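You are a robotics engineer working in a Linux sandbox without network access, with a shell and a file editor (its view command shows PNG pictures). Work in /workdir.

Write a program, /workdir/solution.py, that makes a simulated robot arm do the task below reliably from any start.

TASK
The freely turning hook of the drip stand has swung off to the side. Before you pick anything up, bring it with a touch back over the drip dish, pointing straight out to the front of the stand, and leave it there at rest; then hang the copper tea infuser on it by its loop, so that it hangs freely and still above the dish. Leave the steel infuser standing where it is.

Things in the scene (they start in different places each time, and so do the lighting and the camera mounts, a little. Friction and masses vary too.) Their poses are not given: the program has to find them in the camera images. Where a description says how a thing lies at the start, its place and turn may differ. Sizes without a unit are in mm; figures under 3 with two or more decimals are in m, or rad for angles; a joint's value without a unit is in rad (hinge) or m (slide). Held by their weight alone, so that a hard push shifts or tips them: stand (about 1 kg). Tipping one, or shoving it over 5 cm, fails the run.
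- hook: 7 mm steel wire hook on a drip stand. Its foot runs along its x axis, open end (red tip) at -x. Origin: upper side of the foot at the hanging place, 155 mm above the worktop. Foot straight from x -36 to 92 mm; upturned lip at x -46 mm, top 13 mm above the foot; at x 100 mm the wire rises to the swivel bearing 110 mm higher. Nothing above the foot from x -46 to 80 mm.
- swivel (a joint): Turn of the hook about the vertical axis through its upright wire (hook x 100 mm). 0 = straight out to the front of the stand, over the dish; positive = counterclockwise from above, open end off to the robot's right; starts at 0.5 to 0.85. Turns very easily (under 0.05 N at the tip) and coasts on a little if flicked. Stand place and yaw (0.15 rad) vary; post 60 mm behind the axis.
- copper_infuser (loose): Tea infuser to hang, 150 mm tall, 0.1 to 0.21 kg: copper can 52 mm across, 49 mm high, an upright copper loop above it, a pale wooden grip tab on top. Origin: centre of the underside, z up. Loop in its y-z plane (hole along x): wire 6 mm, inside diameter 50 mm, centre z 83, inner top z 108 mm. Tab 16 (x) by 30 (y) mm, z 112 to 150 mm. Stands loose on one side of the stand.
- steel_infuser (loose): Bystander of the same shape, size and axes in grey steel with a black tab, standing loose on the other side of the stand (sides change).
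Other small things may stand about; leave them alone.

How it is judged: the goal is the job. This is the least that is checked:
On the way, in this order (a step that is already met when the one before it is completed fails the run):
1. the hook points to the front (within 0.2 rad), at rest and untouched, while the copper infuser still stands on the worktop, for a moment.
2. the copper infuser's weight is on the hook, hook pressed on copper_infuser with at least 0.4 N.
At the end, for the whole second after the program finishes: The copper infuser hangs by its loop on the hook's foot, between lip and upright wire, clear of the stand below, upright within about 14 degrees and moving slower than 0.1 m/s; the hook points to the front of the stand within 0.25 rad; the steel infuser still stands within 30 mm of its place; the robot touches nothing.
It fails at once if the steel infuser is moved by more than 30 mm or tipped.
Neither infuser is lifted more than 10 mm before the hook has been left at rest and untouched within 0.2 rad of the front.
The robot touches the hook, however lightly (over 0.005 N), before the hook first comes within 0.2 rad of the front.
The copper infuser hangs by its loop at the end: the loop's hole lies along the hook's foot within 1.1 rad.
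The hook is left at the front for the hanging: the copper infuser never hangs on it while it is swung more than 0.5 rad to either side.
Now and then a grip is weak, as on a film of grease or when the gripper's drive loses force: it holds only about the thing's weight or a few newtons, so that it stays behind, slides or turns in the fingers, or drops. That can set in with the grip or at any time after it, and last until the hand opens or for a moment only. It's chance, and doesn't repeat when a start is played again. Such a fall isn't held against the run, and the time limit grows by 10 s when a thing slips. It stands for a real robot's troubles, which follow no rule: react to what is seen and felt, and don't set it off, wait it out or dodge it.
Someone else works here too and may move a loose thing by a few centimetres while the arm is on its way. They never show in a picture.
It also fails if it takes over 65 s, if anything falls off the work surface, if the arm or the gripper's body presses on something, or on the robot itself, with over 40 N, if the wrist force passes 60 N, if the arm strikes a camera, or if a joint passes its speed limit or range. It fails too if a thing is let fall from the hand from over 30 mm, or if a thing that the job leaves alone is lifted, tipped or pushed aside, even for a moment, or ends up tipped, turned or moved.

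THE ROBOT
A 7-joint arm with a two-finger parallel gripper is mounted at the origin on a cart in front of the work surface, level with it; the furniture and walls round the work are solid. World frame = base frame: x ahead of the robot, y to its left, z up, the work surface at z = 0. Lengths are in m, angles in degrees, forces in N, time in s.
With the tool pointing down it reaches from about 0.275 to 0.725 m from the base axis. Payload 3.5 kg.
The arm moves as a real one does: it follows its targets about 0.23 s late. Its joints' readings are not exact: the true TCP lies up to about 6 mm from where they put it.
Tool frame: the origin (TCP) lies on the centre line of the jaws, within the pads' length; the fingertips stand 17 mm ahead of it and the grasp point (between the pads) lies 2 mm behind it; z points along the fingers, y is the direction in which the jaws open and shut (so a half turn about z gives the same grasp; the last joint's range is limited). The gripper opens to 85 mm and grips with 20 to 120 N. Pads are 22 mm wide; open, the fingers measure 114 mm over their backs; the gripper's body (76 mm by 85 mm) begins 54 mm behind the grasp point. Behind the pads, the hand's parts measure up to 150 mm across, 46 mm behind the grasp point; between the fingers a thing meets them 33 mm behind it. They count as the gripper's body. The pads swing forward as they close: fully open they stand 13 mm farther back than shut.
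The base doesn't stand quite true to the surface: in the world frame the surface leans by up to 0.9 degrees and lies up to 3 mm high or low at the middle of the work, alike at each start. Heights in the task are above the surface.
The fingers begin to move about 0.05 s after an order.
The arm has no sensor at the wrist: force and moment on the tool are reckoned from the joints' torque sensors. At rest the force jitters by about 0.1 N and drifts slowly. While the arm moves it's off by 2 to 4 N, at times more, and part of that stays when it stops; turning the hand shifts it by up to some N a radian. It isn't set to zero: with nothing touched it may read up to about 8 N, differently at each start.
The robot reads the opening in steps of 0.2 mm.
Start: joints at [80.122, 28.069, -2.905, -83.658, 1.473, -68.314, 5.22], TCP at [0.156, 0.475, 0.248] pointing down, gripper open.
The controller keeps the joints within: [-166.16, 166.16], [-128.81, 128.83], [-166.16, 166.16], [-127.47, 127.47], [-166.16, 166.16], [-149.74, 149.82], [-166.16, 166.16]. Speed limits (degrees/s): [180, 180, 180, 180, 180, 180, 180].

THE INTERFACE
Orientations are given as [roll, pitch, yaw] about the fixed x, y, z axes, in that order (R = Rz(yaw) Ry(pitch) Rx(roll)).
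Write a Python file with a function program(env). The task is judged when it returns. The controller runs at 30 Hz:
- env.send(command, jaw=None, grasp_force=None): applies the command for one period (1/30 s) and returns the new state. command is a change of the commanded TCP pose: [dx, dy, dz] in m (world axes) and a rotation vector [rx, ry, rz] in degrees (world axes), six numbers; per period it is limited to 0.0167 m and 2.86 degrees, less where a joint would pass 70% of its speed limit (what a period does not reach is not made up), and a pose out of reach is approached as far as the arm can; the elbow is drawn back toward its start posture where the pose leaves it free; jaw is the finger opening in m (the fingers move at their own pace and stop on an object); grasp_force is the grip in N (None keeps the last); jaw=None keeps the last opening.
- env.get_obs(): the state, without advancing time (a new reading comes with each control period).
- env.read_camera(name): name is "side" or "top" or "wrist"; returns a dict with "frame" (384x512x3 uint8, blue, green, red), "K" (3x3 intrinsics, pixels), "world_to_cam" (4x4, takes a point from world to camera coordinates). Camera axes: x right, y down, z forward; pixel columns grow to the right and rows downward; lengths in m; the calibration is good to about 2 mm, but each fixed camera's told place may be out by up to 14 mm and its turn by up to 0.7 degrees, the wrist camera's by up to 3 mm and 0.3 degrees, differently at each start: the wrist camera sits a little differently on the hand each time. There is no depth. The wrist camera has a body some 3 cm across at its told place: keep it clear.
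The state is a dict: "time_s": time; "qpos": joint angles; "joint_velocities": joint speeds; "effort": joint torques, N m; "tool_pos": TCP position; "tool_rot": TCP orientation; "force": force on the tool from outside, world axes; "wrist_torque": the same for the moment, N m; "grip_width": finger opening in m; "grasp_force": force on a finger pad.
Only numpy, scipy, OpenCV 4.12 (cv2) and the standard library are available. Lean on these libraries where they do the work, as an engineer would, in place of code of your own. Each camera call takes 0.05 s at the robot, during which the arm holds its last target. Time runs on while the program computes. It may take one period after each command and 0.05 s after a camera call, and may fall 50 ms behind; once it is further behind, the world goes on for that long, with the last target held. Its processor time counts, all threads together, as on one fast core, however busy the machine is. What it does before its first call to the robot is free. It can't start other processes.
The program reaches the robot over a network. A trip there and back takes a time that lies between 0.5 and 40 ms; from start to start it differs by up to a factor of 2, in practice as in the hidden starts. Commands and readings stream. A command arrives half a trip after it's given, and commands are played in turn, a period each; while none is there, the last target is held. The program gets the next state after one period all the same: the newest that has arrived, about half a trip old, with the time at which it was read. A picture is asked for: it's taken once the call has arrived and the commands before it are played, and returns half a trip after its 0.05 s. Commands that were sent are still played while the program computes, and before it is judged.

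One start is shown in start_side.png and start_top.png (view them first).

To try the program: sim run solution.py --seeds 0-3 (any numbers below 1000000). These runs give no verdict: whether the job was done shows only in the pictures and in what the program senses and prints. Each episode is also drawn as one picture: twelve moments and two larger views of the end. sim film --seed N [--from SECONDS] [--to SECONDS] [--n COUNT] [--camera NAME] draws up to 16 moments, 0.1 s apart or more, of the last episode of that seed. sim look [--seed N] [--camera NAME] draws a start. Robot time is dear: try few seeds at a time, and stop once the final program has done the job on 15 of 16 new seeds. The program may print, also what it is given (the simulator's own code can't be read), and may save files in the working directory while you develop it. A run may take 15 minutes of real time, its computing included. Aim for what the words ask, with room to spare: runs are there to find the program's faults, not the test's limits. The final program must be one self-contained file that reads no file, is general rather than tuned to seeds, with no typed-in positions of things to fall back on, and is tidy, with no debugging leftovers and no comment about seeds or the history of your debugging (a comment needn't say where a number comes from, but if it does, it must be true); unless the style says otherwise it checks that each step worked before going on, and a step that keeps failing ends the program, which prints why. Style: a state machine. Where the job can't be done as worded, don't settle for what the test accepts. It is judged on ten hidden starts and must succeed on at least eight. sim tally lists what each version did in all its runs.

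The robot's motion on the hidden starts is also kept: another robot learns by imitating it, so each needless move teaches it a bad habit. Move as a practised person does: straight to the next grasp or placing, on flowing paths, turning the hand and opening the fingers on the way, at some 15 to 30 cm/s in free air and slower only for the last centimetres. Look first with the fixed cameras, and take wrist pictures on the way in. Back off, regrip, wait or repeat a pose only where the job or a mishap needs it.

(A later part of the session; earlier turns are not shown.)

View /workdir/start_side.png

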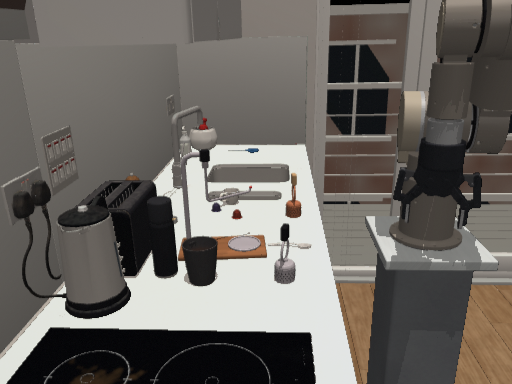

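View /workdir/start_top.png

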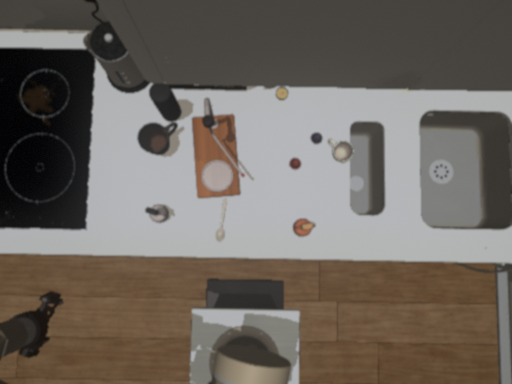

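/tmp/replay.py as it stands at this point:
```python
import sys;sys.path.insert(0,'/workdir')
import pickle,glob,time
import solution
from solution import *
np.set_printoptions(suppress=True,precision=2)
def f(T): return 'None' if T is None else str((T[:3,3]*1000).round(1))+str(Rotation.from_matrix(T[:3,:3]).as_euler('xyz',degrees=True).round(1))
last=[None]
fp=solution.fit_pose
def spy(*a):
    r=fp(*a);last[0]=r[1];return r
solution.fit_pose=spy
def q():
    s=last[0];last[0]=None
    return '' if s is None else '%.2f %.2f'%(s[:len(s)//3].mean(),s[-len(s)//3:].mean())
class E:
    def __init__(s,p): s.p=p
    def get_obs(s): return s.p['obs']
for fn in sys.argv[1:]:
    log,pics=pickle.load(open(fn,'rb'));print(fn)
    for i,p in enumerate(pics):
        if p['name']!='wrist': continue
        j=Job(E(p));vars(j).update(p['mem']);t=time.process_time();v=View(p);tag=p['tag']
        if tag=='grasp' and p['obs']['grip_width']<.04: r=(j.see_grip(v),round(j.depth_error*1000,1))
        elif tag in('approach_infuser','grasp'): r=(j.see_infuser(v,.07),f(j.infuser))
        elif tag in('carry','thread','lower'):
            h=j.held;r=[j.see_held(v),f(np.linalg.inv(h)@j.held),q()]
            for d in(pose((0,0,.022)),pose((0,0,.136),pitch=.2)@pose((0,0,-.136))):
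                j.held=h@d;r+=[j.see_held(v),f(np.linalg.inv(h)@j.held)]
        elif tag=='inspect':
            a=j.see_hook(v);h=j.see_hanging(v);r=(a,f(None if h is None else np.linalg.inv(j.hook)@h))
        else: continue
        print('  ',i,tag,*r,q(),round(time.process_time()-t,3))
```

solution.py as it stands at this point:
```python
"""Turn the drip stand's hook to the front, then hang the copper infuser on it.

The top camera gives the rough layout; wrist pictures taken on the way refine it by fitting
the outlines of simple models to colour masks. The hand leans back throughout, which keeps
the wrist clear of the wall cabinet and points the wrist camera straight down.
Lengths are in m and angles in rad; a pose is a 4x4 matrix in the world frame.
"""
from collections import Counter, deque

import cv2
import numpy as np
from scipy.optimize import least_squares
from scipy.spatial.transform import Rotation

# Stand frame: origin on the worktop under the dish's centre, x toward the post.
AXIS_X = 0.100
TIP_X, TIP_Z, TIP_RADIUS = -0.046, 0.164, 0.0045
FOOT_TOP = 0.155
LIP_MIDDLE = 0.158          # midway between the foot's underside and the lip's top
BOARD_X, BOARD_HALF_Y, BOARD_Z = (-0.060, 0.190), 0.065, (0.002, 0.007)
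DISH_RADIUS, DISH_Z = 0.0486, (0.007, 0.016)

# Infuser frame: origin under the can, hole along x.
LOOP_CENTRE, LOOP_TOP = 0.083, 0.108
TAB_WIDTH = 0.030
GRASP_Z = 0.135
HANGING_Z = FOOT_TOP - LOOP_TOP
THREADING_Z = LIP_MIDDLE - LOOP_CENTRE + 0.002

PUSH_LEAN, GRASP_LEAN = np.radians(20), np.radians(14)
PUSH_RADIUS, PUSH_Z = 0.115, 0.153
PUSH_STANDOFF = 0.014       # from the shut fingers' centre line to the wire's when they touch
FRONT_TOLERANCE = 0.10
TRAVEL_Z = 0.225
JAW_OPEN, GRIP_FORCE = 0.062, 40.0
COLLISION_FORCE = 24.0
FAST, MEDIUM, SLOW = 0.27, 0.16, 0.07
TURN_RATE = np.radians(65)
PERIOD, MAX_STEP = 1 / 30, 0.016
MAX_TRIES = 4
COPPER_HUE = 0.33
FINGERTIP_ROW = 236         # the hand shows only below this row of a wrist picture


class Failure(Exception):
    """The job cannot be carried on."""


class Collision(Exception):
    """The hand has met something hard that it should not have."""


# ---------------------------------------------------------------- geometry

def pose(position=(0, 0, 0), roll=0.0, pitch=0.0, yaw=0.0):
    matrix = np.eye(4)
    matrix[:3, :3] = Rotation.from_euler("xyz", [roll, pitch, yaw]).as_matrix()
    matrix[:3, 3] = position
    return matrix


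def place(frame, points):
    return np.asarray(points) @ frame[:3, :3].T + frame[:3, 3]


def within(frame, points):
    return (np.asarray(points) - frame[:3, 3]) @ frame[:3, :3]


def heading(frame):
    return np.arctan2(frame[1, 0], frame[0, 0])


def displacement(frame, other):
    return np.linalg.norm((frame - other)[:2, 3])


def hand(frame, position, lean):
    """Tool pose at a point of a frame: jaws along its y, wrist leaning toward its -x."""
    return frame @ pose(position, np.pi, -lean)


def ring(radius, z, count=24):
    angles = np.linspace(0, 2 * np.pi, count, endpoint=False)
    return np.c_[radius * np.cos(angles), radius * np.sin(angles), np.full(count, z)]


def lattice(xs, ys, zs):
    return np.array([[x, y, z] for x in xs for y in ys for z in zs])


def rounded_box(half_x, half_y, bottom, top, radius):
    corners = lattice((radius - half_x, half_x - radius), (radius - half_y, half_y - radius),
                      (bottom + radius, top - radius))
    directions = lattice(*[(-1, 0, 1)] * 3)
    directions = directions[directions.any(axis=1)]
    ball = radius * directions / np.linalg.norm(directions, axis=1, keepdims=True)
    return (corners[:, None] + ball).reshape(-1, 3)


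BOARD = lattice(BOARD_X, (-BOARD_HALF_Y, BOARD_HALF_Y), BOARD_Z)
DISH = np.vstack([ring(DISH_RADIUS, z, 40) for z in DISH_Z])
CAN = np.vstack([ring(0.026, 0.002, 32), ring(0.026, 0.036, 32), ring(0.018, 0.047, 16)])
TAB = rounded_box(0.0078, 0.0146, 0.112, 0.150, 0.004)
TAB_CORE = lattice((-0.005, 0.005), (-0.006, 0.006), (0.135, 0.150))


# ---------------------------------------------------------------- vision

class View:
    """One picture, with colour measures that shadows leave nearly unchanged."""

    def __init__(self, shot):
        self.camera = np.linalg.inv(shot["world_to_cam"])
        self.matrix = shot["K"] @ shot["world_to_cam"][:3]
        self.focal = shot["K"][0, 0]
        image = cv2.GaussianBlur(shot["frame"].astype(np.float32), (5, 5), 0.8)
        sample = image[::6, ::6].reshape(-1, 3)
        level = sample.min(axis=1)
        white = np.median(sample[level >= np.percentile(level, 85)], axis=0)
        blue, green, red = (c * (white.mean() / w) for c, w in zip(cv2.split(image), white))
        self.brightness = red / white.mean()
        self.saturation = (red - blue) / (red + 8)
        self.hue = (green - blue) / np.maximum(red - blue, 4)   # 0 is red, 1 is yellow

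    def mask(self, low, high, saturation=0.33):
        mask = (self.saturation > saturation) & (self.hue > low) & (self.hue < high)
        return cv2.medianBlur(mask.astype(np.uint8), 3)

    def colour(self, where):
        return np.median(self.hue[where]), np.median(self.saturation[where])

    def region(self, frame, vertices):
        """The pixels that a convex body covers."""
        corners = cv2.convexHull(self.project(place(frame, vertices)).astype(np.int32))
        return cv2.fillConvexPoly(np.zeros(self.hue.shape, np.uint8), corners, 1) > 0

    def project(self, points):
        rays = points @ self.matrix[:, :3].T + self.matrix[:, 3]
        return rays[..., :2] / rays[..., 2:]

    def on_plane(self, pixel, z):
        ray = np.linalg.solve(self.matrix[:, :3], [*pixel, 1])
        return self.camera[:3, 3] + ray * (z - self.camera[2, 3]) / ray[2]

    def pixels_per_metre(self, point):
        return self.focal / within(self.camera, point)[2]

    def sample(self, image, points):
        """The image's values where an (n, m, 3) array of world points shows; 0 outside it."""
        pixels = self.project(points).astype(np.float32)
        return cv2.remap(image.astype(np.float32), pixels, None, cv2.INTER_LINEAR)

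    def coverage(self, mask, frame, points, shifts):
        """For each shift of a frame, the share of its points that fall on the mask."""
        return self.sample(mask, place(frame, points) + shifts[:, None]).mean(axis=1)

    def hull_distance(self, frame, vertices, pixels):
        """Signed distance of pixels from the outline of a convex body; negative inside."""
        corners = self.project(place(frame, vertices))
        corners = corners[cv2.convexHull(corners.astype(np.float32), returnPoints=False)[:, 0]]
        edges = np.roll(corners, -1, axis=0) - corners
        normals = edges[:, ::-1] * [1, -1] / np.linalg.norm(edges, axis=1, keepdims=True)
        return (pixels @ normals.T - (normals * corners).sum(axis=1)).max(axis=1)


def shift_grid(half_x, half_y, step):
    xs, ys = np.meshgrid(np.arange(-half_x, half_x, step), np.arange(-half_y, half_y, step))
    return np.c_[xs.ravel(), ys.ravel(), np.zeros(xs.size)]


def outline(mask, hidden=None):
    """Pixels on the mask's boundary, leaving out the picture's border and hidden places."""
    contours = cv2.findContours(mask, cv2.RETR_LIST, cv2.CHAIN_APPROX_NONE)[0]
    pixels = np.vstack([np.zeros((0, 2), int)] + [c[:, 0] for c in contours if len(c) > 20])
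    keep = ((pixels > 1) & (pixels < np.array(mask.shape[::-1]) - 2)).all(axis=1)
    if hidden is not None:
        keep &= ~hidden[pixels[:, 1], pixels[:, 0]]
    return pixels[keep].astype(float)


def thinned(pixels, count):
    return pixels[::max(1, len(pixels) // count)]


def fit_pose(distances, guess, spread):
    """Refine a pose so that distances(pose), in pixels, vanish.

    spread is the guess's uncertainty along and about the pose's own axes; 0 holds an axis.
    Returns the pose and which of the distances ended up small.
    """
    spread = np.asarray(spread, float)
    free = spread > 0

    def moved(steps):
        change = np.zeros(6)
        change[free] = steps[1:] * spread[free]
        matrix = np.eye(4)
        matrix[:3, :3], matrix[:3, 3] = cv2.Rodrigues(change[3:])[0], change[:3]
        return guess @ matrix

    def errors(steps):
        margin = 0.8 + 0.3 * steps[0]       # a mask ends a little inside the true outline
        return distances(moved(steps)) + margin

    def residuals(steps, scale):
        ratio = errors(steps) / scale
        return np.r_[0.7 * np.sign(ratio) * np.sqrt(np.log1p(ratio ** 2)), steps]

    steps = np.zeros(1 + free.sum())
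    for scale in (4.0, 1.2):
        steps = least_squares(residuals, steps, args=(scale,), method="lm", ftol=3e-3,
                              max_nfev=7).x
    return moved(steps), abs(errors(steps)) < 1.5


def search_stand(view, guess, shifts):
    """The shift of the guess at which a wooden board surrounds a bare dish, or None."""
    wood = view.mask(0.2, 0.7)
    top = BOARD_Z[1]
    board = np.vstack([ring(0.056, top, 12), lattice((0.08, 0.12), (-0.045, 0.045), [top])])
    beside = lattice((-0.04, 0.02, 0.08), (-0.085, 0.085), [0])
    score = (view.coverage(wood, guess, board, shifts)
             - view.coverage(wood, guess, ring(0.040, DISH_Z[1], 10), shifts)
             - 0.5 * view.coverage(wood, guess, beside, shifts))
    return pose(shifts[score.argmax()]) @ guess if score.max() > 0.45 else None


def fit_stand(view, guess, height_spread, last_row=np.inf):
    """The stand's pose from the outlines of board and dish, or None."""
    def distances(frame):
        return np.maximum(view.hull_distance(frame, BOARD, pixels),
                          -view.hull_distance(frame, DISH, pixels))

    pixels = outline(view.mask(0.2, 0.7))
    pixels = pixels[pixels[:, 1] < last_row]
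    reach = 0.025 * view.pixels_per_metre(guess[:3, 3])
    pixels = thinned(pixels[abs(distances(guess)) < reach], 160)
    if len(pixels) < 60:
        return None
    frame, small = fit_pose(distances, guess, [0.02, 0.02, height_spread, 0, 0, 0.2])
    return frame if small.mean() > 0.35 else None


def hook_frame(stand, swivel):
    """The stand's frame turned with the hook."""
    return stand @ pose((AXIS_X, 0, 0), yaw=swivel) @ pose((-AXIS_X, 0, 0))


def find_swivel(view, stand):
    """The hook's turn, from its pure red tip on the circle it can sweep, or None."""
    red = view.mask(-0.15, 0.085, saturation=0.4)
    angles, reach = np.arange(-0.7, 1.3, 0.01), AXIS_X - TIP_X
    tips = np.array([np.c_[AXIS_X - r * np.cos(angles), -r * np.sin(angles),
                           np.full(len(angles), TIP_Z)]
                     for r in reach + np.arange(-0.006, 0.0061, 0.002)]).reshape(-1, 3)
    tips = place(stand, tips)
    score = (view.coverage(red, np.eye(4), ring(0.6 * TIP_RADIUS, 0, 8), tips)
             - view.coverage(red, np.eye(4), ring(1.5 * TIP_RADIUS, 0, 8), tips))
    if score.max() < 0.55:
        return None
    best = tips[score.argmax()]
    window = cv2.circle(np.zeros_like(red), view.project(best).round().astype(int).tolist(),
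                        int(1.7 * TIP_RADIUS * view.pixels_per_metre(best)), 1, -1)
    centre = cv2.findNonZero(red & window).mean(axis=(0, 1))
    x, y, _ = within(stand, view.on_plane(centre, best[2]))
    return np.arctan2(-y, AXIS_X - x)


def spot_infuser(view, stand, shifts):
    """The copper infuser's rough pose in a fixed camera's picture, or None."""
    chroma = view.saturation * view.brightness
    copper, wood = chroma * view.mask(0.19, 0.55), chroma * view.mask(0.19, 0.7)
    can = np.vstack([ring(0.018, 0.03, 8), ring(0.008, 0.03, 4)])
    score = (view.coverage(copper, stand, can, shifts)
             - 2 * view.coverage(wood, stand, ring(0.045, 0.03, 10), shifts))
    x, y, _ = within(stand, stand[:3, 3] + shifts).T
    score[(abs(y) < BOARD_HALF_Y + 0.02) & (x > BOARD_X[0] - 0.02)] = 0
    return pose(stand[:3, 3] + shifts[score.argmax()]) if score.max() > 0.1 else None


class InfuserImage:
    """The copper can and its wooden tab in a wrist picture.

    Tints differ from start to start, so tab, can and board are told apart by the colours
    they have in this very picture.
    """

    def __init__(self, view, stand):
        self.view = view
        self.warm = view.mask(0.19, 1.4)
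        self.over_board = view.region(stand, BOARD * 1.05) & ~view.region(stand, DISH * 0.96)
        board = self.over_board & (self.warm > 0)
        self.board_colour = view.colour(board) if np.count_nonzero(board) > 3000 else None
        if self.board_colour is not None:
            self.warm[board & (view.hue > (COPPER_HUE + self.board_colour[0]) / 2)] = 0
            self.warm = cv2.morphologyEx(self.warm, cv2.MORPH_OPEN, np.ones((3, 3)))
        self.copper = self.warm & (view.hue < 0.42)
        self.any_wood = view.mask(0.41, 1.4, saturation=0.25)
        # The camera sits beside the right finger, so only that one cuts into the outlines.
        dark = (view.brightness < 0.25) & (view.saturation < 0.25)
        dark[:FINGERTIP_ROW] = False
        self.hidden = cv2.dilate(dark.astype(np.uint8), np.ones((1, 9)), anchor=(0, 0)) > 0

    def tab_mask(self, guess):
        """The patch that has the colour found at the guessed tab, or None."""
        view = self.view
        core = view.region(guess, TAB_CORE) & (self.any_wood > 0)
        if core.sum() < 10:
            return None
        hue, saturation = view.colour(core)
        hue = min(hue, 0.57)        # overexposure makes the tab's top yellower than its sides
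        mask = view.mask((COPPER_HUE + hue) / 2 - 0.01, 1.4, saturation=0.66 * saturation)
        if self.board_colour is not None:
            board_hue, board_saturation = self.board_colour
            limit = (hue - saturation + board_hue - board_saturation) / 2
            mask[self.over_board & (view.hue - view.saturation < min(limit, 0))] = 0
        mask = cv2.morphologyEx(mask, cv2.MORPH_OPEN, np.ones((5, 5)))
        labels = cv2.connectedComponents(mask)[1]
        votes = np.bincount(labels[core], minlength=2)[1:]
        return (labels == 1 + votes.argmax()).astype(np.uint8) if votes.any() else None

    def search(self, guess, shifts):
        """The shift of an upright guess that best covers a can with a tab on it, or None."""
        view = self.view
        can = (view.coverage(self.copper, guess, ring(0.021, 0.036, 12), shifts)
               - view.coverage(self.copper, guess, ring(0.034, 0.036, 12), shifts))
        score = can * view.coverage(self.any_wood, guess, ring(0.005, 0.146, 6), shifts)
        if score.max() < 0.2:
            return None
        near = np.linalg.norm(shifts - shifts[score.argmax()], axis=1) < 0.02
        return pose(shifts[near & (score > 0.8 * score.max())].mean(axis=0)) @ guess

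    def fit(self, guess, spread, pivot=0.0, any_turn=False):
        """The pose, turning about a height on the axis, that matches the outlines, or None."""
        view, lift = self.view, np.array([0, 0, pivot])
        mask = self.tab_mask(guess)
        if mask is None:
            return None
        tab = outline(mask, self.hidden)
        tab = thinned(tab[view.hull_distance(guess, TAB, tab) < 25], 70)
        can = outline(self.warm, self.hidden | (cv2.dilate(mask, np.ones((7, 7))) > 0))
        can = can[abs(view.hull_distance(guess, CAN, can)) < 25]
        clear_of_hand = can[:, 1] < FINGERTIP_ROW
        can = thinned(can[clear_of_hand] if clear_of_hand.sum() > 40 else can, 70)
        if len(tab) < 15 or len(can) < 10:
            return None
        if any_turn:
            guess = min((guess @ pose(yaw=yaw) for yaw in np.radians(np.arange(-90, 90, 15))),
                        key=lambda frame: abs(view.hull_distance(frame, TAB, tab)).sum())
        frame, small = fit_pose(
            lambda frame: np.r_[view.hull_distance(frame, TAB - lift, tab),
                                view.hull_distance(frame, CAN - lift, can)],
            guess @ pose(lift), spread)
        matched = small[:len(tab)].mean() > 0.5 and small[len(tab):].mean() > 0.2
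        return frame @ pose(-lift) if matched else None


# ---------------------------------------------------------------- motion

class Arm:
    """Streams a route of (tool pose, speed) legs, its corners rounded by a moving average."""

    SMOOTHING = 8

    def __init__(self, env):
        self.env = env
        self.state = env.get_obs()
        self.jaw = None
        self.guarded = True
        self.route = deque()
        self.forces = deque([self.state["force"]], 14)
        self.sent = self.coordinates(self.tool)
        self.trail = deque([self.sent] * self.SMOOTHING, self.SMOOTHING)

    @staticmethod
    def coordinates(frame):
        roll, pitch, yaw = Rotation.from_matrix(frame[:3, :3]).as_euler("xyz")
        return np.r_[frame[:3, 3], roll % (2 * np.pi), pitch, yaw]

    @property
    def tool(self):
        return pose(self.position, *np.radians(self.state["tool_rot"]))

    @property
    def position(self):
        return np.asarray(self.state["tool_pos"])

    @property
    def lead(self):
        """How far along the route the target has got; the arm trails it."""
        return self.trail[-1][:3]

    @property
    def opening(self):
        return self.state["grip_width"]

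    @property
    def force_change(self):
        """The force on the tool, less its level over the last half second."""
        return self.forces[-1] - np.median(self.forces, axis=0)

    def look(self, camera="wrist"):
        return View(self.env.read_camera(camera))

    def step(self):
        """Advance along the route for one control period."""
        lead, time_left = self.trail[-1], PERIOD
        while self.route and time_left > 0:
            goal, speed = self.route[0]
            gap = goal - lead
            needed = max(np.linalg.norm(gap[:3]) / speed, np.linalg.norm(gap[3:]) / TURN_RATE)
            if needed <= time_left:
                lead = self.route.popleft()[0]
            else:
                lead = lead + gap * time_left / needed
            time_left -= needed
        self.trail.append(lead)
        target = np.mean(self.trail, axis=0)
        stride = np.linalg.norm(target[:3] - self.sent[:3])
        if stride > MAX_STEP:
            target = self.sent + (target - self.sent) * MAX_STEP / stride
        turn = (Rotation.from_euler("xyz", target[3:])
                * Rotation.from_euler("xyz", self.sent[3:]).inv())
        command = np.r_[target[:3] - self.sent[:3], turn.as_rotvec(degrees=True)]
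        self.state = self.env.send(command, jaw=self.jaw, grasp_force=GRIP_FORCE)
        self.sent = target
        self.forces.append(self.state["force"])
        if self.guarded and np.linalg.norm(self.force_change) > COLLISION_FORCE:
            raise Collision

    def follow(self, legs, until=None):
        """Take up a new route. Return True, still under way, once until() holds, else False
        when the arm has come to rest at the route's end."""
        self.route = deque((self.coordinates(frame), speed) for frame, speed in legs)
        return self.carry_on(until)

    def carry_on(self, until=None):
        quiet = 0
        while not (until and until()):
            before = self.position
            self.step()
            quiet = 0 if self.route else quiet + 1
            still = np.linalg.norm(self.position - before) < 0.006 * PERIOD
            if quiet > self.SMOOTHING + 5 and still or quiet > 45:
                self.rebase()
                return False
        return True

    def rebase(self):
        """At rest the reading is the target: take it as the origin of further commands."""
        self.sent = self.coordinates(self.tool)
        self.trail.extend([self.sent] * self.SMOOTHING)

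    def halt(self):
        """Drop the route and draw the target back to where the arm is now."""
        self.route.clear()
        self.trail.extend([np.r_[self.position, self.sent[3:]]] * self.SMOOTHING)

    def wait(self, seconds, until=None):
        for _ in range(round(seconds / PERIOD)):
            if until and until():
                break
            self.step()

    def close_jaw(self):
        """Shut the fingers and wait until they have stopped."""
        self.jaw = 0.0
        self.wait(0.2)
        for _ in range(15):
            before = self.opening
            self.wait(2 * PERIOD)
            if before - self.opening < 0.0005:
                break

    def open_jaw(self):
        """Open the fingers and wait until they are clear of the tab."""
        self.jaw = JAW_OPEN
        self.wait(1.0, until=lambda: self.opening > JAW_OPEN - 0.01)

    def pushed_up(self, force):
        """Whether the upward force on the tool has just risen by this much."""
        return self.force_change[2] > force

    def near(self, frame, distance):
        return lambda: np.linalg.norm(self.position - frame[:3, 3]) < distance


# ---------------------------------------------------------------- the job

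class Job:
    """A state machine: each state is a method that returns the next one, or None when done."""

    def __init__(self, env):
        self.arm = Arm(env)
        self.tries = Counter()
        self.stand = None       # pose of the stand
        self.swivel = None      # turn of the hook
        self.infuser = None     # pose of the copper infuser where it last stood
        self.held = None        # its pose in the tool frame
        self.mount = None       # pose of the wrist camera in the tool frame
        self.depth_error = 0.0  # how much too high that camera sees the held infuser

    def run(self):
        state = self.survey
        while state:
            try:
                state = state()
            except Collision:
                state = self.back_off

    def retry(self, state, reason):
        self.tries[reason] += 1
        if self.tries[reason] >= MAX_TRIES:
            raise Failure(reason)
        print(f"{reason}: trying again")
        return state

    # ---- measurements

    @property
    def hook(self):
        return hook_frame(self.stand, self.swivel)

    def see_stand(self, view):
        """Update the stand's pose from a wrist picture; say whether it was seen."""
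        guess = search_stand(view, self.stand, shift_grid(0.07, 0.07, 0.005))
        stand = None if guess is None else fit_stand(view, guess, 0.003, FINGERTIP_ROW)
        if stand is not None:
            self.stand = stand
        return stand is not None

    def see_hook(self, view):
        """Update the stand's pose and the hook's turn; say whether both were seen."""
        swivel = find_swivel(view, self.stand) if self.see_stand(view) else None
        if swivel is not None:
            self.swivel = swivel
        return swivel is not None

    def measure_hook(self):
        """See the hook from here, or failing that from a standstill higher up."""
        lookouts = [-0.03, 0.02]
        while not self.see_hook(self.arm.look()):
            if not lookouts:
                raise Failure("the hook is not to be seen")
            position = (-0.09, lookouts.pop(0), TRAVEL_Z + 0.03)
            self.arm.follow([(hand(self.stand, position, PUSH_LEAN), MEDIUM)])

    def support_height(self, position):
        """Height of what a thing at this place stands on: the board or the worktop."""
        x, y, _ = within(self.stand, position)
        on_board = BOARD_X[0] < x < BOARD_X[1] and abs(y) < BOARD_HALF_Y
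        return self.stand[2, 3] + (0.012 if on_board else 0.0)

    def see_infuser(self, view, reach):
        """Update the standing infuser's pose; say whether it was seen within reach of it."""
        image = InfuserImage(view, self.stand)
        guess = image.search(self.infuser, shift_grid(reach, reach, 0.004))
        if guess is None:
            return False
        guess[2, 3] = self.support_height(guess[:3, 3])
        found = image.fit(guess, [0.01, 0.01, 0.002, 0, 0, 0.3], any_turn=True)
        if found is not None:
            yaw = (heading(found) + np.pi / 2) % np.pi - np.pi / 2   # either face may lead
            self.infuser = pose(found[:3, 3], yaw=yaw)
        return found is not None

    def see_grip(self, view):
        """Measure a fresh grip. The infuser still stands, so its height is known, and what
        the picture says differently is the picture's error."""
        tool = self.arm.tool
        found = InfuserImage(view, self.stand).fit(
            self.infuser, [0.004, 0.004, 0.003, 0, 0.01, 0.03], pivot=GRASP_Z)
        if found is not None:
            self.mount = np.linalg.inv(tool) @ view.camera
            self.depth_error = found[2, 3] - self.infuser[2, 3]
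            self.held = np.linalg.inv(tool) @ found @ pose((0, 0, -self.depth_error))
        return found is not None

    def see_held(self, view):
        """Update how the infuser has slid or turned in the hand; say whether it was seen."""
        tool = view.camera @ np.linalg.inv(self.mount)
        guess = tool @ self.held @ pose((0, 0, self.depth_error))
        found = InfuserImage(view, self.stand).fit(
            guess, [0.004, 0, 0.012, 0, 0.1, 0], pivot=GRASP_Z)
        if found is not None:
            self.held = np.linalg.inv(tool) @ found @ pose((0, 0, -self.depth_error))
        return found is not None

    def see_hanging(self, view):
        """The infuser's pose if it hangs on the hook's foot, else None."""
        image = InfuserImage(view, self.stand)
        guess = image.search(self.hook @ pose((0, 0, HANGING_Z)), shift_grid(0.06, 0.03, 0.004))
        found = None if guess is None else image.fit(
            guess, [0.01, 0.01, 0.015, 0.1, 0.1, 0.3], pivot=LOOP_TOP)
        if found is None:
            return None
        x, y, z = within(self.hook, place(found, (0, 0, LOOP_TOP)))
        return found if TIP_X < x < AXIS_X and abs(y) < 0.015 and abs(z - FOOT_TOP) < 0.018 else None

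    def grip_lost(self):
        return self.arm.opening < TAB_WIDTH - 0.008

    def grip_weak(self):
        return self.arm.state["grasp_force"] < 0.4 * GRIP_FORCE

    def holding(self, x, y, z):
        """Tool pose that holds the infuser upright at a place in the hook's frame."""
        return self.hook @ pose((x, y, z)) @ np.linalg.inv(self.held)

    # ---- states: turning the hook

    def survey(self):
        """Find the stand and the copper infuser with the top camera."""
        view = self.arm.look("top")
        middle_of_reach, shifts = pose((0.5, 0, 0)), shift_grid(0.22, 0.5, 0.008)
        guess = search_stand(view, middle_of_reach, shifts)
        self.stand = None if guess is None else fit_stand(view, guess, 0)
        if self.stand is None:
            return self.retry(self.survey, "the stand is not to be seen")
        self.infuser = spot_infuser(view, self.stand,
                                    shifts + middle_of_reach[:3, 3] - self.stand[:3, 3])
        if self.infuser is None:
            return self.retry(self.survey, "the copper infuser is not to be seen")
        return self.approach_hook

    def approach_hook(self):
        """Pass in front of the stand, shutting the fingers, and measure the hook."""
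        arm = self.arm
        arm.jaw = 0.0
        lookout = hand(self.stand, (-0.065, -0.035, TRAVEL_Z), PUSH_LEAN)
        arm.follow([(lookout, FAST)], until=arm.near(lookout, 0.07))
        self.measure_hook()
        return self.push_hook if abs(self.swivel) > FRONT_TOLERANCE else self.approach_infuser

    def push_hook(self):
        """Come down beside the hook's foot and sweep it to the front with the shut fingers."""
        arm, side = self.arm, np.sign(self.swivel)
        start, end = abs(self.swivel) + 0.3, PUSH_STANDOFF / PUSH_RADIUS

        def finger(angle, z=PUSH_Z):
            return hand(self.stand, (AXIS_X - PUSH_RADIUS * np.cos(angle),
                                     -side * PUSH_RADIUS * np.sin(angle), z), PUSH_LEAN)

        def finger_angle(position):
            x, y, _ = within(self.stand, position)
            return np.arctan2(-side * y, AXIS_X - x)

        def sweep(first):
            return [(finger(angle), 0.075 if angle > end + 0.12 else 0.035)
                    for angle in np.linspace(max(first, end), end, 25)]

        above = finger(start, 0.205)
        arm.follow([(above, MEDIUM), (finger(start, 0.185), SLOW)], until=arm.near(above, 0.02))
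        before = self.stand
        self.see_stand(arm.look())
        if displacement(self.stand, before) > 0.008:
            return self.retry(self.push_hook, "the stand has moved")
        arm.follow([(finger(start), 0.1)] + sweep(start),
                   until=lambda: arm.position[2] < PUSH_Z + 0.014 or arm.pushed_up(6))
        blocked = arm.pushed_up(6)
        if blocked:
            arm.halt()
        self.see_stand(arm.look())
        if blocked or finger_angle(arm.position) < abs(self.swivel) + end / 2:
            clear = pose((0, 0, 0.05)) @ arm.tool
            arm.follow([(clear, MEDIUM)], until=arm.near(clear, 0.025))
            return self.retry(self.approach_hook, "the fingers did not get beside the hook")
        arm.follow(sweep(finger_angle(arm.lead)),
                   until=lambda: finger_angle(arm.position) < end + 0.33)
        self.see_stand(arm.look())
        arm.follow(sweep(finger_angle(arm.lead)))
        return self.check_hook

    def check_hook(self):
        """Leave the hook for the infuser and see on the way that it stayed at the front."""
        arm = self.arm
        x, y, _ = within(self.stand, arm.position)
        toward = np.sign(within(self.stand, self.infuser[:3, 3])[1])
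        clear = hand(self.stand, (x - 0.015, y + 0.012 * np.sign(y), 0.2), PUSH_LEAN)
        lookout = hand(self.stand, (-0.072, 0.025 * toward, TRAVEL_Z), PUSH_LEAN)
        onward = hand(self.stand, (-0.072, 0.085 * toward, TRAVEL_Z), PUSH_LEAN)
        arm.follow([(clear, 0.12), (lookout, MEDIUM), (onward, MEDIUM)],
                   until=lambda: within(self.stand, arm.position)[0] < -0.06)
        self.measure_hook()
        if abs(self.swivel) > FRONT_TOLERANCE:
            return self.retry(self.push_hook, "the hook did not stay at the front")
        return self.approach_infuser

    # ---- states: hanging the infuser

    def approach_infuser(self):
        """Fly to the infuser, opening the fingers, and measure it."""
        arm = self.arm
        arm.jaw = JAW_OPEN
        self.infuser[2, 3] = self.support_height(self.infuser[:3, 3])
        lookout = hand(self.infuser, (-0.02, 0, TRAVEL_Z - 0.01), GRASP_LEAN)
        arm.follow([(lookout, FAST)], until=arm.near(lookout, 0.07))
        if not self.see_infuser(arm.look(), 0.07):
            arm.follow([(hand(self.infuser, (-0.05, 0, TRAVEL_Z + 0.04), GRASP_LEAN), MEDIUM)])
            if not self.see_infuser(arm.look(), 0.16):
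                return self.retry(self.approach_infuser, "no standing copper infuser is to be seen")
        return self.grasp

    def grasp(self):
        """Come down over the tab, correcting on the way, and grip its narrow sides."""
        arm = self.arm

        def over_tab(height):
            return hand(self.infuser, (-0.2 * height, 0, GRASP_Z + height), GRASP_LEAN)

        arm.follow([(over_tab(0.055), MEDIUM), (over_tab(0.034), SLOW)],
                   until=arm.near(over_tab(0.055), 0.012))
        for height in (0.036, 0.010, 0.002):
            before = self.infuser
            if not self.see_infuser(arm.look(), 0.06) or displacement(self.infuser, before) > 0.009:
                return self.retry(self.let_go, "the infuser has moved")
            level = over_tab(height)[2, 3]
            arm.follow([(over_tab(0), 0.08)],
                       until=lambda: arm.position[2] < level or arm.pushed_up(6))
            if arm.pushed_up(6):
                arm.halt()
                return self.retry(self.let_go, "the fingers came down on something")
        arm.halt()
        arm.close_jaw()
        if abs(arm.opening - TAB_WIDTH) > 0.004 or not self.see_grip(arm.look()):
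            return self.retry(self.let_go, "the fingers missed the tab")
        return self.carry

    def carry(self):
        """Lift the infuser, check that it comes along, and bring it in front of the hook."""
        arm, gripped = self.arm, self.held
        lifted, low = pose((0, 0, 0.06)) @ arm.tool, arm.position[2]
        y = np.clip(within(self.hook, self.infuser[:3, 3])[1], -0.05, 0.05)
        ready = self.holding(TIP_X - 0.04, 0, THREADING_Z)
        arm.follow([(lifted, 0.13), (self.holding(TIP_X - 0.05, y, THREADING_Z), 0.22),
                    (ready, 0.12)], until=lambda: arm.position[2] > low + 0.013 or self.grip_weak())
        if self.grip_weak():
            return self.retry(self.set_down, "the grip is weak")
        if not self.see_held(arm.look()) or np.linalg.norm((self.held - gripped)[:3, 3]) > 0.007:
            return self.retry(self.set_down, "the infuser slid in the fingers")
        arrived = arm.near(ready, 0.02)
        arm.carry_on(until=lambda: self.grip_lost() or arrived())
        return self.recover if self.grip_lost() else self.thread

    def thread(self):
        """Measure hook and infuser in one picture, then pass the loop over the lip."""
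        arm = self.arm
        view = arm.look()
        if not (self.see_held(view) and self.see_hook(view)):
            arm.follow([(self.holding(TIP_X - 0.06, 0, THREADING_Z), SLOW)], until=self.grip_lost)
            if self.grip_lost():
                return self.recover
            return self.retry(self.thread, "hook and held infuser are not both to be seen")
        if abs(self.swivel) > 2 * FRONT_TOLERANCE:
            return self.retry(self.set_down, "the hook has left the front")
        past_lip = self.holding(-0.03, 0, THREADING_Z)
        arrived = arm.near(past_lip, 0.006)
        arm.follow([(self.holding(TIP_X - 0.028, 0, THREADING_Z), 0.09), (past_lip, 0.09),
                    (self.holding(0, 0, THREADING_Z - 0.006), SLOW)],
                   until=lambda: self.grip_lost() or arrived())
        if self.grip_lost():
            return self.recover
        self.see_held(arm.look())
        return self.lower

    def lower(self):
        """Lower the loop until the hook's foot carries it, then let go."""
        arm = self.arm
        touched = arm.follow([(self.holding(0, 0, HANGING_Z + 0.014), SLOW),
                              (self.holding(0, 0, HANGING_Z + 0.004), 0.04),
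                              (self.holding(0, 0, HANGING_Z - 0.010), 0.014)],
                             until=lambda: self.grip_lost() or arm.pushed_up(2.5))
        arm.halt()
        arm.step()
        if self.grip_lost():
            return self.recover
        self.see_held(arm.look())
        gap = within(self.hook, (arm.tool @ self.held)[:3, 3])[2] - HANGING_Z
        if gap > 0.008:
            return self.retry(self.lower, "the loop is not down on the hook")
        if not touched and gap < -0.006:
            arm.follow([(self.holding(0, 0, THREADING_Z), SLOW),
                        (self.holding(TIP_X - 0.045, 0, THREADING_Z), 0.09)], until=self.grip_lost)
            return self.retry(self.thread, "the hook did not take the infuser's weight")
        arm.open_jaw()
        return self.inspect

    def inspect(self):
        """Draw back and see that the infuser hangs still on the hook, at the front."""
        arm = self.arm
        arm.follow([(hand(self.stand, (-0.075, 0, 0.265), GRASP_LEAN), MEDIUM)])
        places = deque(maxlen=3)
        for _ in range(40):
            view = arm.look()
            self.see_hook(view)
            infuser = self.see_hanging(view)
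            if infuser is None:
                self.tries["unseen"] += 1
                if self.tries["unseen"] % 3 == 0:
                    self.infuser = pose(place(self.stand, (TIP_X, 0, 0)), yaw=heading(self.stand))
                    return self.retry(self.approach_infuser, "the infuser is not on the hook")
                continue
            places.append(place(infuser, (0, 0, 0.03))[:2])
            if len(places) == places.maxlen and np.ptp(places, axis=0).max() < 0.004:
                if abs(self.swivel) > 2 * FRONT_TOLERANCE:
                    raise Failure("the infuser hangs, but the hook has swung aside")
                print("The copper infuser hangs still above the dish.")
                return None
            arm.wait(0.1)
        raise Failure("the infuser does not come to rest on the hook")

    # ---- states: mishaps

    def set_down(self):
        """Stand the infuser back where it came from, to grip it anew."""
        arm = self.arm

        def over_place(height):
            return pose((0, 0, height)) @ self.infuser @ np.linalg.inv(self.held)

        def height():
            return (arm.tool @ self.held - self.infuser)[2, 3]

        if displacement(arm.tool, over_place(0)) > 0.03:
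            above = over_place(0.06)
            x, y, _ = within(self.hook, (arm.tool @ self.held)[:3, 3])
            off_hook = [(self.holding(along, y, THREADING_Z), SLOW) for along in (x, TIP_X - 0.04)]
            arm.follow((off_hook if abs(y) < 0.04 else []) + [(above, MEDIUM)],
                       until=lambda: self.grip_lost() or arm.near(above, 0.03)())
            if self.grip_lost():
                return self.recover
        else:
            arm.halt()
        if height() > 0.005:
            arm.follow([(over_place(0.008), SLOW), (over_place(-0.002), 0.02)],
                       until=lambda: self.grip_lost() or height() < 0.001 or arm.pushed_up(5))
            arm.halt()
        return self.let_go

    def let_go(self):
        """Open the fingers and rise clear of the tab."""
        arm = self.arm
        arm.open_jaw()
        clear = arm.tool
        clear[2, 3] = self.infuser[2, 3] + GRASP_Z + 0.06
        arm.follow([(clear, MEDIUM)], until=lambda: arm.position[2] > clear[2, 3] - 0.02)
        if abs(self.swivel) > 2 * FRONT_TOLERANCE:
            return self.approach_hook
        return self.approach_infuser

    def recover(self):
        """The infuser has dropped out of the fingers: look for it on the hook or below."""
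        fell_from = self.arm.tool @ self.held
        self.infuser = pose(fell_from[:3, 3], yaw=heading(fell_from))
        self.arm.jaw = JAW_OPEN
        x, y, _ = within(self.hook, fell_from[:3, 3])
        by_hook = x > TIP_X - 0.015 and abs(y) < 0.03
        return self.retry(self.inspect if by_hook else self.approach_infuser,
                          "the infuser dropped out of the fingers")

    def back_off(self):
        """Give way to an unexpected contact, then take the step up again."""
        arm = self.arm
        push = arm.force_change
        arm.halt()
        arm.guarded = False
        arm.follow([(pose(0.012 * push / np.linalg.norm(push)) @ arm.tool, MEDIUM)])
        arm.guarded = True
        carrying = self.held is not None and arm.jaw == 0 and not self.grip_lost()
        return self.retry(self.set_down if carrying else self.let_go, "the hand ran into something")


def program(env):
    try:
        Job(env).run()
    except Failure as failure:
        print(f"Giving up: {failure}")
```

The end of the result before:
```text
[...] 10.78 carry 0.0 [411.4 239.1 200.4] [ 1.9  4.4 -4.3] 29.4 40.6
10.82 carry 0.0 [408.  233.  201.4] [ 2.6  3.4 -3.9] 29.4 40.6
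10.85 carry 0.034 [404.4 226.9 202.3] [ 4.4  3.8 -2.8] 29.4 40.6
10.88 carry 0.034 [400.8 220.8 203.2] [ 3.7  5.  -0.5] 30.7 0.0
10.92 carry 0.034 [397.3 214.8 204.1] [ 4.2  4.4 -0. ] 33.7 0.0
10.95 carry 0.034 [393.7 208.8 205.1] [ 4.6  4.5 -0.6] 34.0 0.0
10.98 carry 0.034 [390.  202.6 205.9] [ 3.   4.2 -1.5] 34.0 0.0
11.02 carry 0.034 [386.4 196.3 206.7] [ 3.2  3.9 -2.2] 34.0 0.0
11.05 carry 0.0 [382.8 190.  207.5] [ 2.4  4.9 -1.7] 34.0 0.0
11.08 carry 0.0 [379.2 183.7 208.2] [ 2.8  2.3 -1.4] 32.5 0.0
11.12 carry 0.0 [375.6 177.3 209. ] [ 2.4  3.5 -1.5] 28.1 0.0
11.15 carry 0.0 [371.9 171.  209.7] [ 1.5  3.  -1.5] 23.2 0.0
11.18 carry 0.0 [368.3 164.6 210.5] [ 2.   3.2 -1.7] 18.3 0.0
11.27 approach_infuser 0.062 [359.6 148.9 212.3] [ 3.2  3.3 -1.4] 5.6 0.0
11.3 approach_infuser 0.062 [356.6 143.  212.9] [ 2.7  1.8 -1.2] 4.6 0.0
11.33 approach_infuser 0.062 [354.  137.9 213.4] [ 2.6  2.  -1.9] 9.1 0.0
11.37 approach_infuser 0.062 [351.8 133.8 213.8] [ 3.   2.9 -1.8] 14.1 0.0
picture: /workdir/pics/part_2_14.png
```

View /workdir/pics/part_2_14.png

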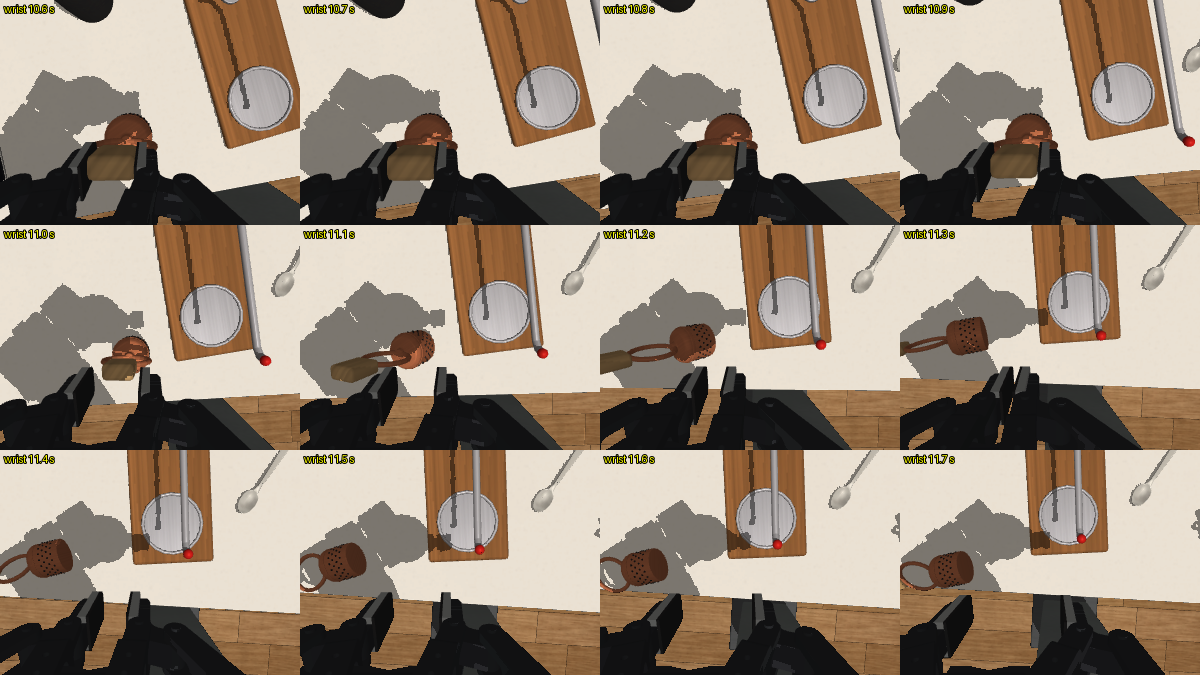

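```bash
cd /workdir; python3 - <<'E'
s=open('solution.py').read()
def rep(a,b):
    global s
    assert a in s,a
    s=s.replace(a,b)
a=s.index("    def search(self, guess");b=s.index("    def fit(self, guess")
s=s[:a]+'''    def search(self, guesses, shifts):
        """The guess, shifted, that best covers a can with a tab on it, or None."""
        def scores(guess):
            can = (view.coverage(self.copper, guess, ring(0.021, 0.036, 12), shifts)
                   - view.coverage(self.copper, guess, ring(0.034, 0.036, 12), shifts))
            return can * view.coverage(self.pale, guess, ring(0.005, 0.146, 6), shifts)

        view = self.view
        guess, score = max(((guess, scores(guess)) for guess in guesses), key=lambda g: g[1].max())
        if score.max() < 0.2:
            return None
        near = np.linalg.norm(shifts - shifts[score.argmax()], axis=1) < 0.02
        return pose(shifts[near & (score > 0.8 * score.max())].mean(axis=0)) @ guess

'''+s[b:]
rep('''        if self.board_colour is not None:
            self.warm[board''','''        self.pale = view.mask(0.41, 1.4, saturation=0.25)
        if self.board_colour is not None:
            board_hue, board_saturation = self.board_colour
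            self.pale[board & (view.hue - view.saturation < board_hue - board_saturation + 0.06)] = 0
            self.warm[board''')
rep("(COPPER_HUE + self.board_colour[0]) / 2","(COPPER_HUE + board_hue) / 2")
rep("        self.any_wood = view.mask(0.41, 1.4, saturation=0.25)\n","")
s=s.replace("self.any_wood","self.pale")
rep("image.search(self.infuser, shift","image.search([self.infuser], shift")
a=s.index("    def see_grip(");b=s.index("    def see_held(")
s=s[:a]+'''    def see_grip(self, view, resting):
        """Measure a fresh grip. The infuser's height is still that of its resting pose, so
        what the picture says differently is the picture's error."""
        tool = self.arm.tool
        found = InfuserImage(view, self.stand).fit(
            resting, [0.004, 0.004, 0.003, 0, 0.01, 0.03], pivot=GRASP_Z)
        if found is not None:
            self.mount = np.linalg.inv(tool) @ view.camera
            self.depth_error = found[2, 3] - resting[2, 3]
            self.held = np.linalg.inv(tool) @ found @ pose((0, 0, -self.depth_error))
        return found is not None

'''+s[b:]
rep("self.see_grip(arm.look())","self.see_grip(arm.look(), self.infuser)")
a=s.index("    def see_hanging(");b=s.index("    def grip_lost(")
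s=s[:a]+'''    def see_hanging(self, view):
        """The infuser's pose if it hangs, or swings, on the hook's foot, else None."""
        image = InfuserImage(view, self.stand)
        swings = [self.hook @ pose((0, 0, FOOT_TOP), roll, pitch) @ pose((0, 0, -LOOP_TOP))
                  for roll in (0, -0.15, 0.15) for pitch in (0, -0.12, 0.12, -0.24, 0.24)]
        guess = image.search(swings, shift_grid(0.052, 0.012, 0.004))
        found = None if guess is None else image.fit(
            guess, [0.01, 0.01, 0.015, 0.1, 0.1, 0.3], pivot=LOOP_TOP)
        if found is None:
            return None
        x, y, z = within(self.hook, place(found, (0, 0, LOOP_TOP)))
        on_foot = TIP_X < x < AXIS_X and abs(y) < 0.015 and abs(z - FOOT_TOP) < 0.018
        return pose((0, 0, FOOT_TOP - z)) @ found if on_foot else None

'''+s[b:]
a=s.index("        places = deque(maxlen=3)");b=s.index("    # ---- states: mishaps")
s=s[:a]+'''        sightings = []
        for _ in range(7):
            view = arm.look()
            self.see_hook(view)
            found = self.see_hanging(view)
            if found is not None:
                sightings.append(found)
            cans = [place(seen, (0, 0, 0.03)) for seen in sightings[-3:]]
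            if len(cans) == 3 and np.ptp(cans, axis=0).max() < 0.004:
                if abs(self.swivel) > 2 * FRONT_TOLERANCE:
                    return self.retry(self.steady(found), "the hook has swung aside")
                print("The copper infuser hangs still above the dish.")
                return None
            arm.wait(0.1)
        if len(sightings) > 1:
            return self.retry(self.steady(sightings[-1]), "the infuser swings")
        self.infuser = pose(place(self.stand, (TIP_X, 0, 0)), yaw=heading(self.stand))
        return self.retry(self.approach_infuser, "the infuser is not on the hook")

'''+s[b:]
rep('''                if abs(self.swivel) > 2 * FRONT_TOLERANCE:
                    return self.retry(self.steady(found), "the hook has swung aside")
''','''                if abs(self.swivel) > 2 * FRONT_TOLERANCE:
                    return self.retry(self.steady, "the hook has swung aside")
''')
rep("self.steady(sightings[-1])","self.steady")
rep('''                sightings.append(found)
''','''                sightings.append(found)
                self.hanging = found
''')
rep("        self.held = None  ","        self.hanging = None     # its pose when last seen on the hook\n        self.held = None  ")
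rep('''    def set_down(self):''','''    def steady(self):
        """Take the hanging infuser by its tab again, to put it to rest above the dish."""
        arm = self.arm
        upright = pose(place(self.hanging, (0, 0, LOOP_TOP)), yaw=heading(self.hanging))

        def over_tab(height):
            return hand(upright, (-0.3 * height, 0, GRASP_Z - LOOP_TOP + height), GRASP_LEAN)

        if arm.follow([(over_tab(0.045), MEDIUM), (over_tab(0), SLOW)],
                      until=lambda: arm.pushed_up(6)):
            arm.halt()
            return self.inspect
        arm.close_jaw()
        view = arm.look()
        resting = self.see_hanging(view)
        if resting is None or self.grip_lost() or not self.see_grip(view, resting):
            arm.open_jaw()
            return self.inspect
        self.swivel = 0.0   # the loop takes the hook along to the front
        return self.lower

    def set_down(self):''')
rep('"the infuser has moved"','"the infuser is not where it was"')
open('solution.py','w').write(s)
E
sed -i 's/j.see_grip(v)/j.see_grip(v,j.infuser)/' /tmp/replay.py
python3 /tmp/replay.py d/run_* old/run_17992179* old/run_17992180*| grep -E "inspect|run_|False" | grep -vE "carry|thread|lower"| cut -c1-150
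(cat solution.py dbg_tail.py inj_tail.py; echo "MODE='hook'") > inj.py; sim run inj.py --seeds 15-16 | cut -c1-170
```

```text
d/run_1799218368082.pkl
   21 inspect True [ 3.4  0.  47. ][ 0.2 -1.3  1. ] 1.00 0.62 0.228
   22 inspect True [ 3.7 -0.1 47. ][ 0.1 -1.4  0.4] 1.00 0.62 0.184
   23 inspect True [ 3.6 -0.2 47. ][ 0.2 -1.4 -0. ] 1.00 0.62 0.165
d/run_1799218514049.pkl
   12 approach_infuser False [367.8 165.6  -0.5][0.  0.  0.2]  0.049
   13 approach_infuser False [367.8 165.6  -0.5][0.  0.  0.2]  0.034
   14 approach_infuser False [367.8 165.6  -0.5][0.  0.  0.2]  0.026
   15 approach_infuser False [367.8 165.6  -0.5][0.  0.  0.2]  0.026
   16 approach_infuser False [367.8 165.6  -0.5][0.  0.  0.2]  0.029
   17 approach_infuser False [367.8 165.6  -0.5][0.  0.  0.2]  0.033
   18 approach_infuser False [367.8 165.6  -0.5][0.  0.  0.2]  0.031
   19 approach_infuser False [367.8 165.6  -0.5][0.  0.  0.2]  0.037
d/run_1799218831022.pkl
   15 inspect True [-6.8  2.9 47.8][ 1.2 -6.7  3.9] 0.98 0.90 0.153
   16 inspect True [-5.7  0.8 47.9][-0.2 -7.3  4.6] 1.00 0.94 0.165
   17 inspect True [-13.3  -0.2  47.2][-0.8 -3.1  5.9] 0.98 0.90 0.229
   18 inspect True [-34.2  -1.1  48.1][-0.1  8.3  3.5] 1.00 0.63 0.21
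   19 inspect True [-22.6   1.6  47.1][1.  1.8 4.7] 0.92 0.75 0.172
   20 inspect True [-2.3  2.2 48.4][ 0.6 -9.3  4.1] 1.00 0.86 0.221
   21 inspect True [-2.8  1.7 48.3][ 0.4 -9.   3.8] 1.00 0.88 0.252
   22 approach_infuser False [438.1  62.   13.1][ 0.   0.  -8.2] 0.02 0.47 0.124
   23 approach_infuser False [438.1  62.   13.1][ 0.   0.  -8.2] 0.07 0.25 0.12
   25 grasp False [472.5  71.8  16.6][ 0.   0.  -9.4] 0.53 0.13 0.088
   26 approach_infuser False [472.5  71.8  13.1][ 0.   0.  -9.4] 0.05 0.26 0.09
   28 grasp False [466.5  71.3  16.9][ 0.   0.  -8.8] 0.11 0.12 0.103
   30 grasp False [463.2  69.9  17.7][ 0.   0.  -9.6] 0.48 0.14 0.075
   31 approach_infuser False [463.2  69.9  13.1][ 0.   0.  -9.6] 0.59 0.18 0.108
   32 approach_infuser False [463.2  69.9  13.1][ 0.   0.  -9.6] 0.53 0.14 0.174
   33 approach_infuser False [463.2  69.9  13.1][ 0.   0.  -9.6] 0.66 0.07 0.119
   35 grasp False [468.7  71.1  17.1][ 0.   0.  -9.7] 0.10 0.09 0.09
old/run_1799217984889.pkl
   15 inspect True [ 1.5 -1.1 47. ][-0.8 -1.1  1.2] 1.00 0.75 0.239
   16 inspect True [ 1.6  0.1 47. ][-0.1 -1.1  0.9] 1.00 0.69 0.225
   17 inspect True [ 1.7 -1.3 47. ][-0.8 -1.1  1.1] 1.00 0.75 0.288
old/run_1799217991543.pkl
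   15 inspect True [ 1.1 -2.9 47.1][-1.8 -0.9  0.6] 1.00 0.77 0.161
   16 inspect True [ 1.2 -1.2 47. ][-0.9 -0.9  0.4] 1.00 0.73 0.159
   17 inspect True [ 1.3 -1.  47. ][-0.9 -0.9  0.6] 1.00 0.75 0.161
old/run_1799218002638.pkl
   15 inspect True [ 2.9 -1.3 47. ][-0.8 -0.8  1.5] 1.00 0.67 0.204
   16 inspect True [ 2.6 -1.  47. ][-0.6 -0.6  1.8] 1.00 0.70 0.165
   17 inspect True [ 3.  -1.7 47. ][-1.2 -0.7  2.5] 0.94 0.64 0.163
old/run_1799218012784.pkl
   15 inspect True [ 4.3 -0.4 47. ][ 0.2 -1.2 -0.4] 0.85 0.62 0.175
   16 inspect True [ 4.3 -0.7 47. ][ 0.1 -1.2  0.6] 1.00 0.60 0.252
   17 inspect True [ 4.2  1.3 47. ][ 1.1 -1.2  0.7] 0.98 0.56 0.218
old/run_1799218098584.pkl
   15 inspect True [ 1.9 -1.7 47. ][-1.1 -1.   0.6] 1.00 0.74 0.221
   16 inspect True [ 1.3 -0.8 47. ][-0.6 -0.8 -0.2] 1.00 0.69 0.292
   17 inspect True [ 1.4 -0.2 47. ][-0.2 -0.8 -0.7] 0.98 0.66 0.306
seed 15: ran (20.59 s, 0.11 s of it while the program computed)
  peaks (forces smoothed over 0.04 s; joint_speed as a share of its limit): {'wrist_N': 9.7, 'joint_speed': 0.43}
  printed:
     0.00 survey           sw None st  inf [ 544. -148.    0.][0. 0. 0.] held None w 85.3
     2.05 approach_hook    sw 0.705 st [485.   51.2  -2.9][ 0.   0.  -8.6] inf  held None w 0.0
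     5.79 push_hook        sw 0.705 st [484.   54.9   1.4][ 0.   0.  -8.2] inf  held None w 0.0
     6.79 check_hook       sw -0.047 st [483.2  54.3   1.8][ 0.   0.  -8.1] inf  held None w 0.0
     7.64 approach_infuser sw -0.047 st  inf [ 547.5 -158.7   -0.9][ 0.   0.  16.4] held None w 61.9
     9.65 grasp            sw -0.047 st  inf [ 543.4 -155.8    1.4][ 0.   0.  17.7] held [ -0.6  -1.3 136.2][-179.9  -14.7   -0.4] w 29.4
    the grip is weak: trying again
     9.81 carry            sw -0.047 st  inf  held [ -0.6  -1.3 136.2][-179.9  -14.7   -0.4] w 29.9
     9.81 set_down         sw -0.047 st  inf  held [ -0.6  -1.3 136.2][-179.9  -14.7   -0.4] w 29.9
    10.64 let_go           sw -0.047 st  inf  held [ -0.6  -1.3 136.2][-179.9  -14.7   -0.4] w 61.9
    10.64 approach_infuser sw -0.047 st  inf [ 541.9 -150.8    2.4][ 0.   0.  17.5] held [ -0.6  -1.3 136.2][-179.9  -14.7   -0.4] w 61.9
    12.45 grasp            sw -0.047 st  inf [ 542.6 -150.9    2. ][ 0.   0.  18.1] held [ -0.5  -0.8 136. ][-180.   -14.8   -0.4] w 29.4
    14.72 carry            sw -0.047 st  inf  held [ -0.7  -0.8 135.3][-180.   -14.8   -0.4] w 29.4
    15.70 thread           sw -0.046 st [484.2  56.1   1.5][ 0.   0.  -8.1] inf  held [ -0.7  -0.8 135.2][-180.   -14.9   -0.4] w 29.4
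    17.24 lower            sw -0.046 st  inf  held [ -0.7  -0.8 135.3][-180.   -15.    -0.4] w 54.9
    The copper infuser hangs still above the dish.
    19.18 inspect          sw -0.038 st  inf  held [ -0.7  -0.8 135.3][-180.   -15.    -0.4] w 61.9
    d/run_1799219246674.pkl
seed 16: ran (23.45 s)
  peaks (forces smoothed over 0.04 s; joint_speed as a share of its limit): {'wrist_N': 23.64, 'joint_speed': 0.32}; upsets: ['stand was moved 20 mm at 2.0 s']
  printed:
     0.00 survey           sw None st  inf [384. 172.   0.][0. 0. 0.] held None w 85.3
     2.18 approach_hook    sw 0.715 st [509.9  30.5   1.1][ 0.  0. -3.] inf  held None w 0.0
     6.03 push_hook        sw 0.715 st [508.9  29.8   1.9][ 0.  0. -3.] inf  held None w 0.0
     7.12 check_hook       sw -0.017 st [509.6  30.6   0.9][ 0.   0.  -2.9] inf  held None w 0.0
     8.87 approach_infuser sw -0.017 st  inf [387.6 186.3   0.6][  0.    0.  -15.4] held None w 61.9
    11.14 grasp            sw -0.017 st  inf [387.5 186.   -0. ][  0.   0. -16.] held [ -0.2  -1.6 135.5][179.9 -13.5  -0.7] w 29.2
    12.78 carry            sw -0.017 st  inf  held [ -0.2  -1.6 135.5][179.9 -13.4  -0.7] w 29.2
    13.76 thread           sw -0.017 st [508.8  30.8   1.9][ 0.   0.  -2.9] inf  held [ -0.1  -1.6 136. ][179.9 -13.5  -0.7] w 29.2
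    the loop is not down on the hook: trying again
    14.18 lower            sw -0.017 st  inf  held [ -0.1  -1.6 136. ][179.9 -13.5  -0.7] w 27.7
    14.27 lower            sw -0.017 st  inf  held [ -0.1  -1.6 136. ][179.9 -13.5  -0.7] w 27.7
    the hand ran into something: trying again
    15.00 back_off         sw -0.017 st  inf  held [ -0.1  -1.6 136. ][179.9 -13.5  -0.7] w 27.6
    18.27 set_down         sw -0.017 st  inf  held [ -0.1  -1.6 136. ][179.9 -13.5  -0.7] w 27.4
    18.93 let_go           sw -0.017 st  inf  held [ -0.1  -1.6 136. ][179.9 -13.5  -0.7] w 61.9
    no standing copper infuser is to be seen: trying again
    20.38 approach_infuser sw -0.017 st  inf [387.5 186.    1.9][  0.   0. -16.] held [ -0.1  -1.6 136. ][179.9 -13.5  -0.7] w 61.9
    no standing copper infuser is to be seen: trying again
    20.96 approach_infuser sw -0.017 st  inf [387.5 186.    1.9][  0.   0. -16.] held [ -0.1  -1.6 136. ][179.9 -13.5  -0.7] w 61.9
    no standing copper infuser is to be seen: trying again
    21.52 approach_infuser sw -0.017 st  inf [387.5 186.    1.9][  0.   0. -16.] held [ -0.1  -1.6 136. ][179.9 -13.5  -0.7] w 61.9
    Giving up: no standing copper infuser is to be seen
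    d/run_1799219254310.pkl
seed 15 drawn, picture: /workdir/pics/film_26_15.png
seed 16 drawn, picture: /workdir/pics/film_26_16.png
2 run
```

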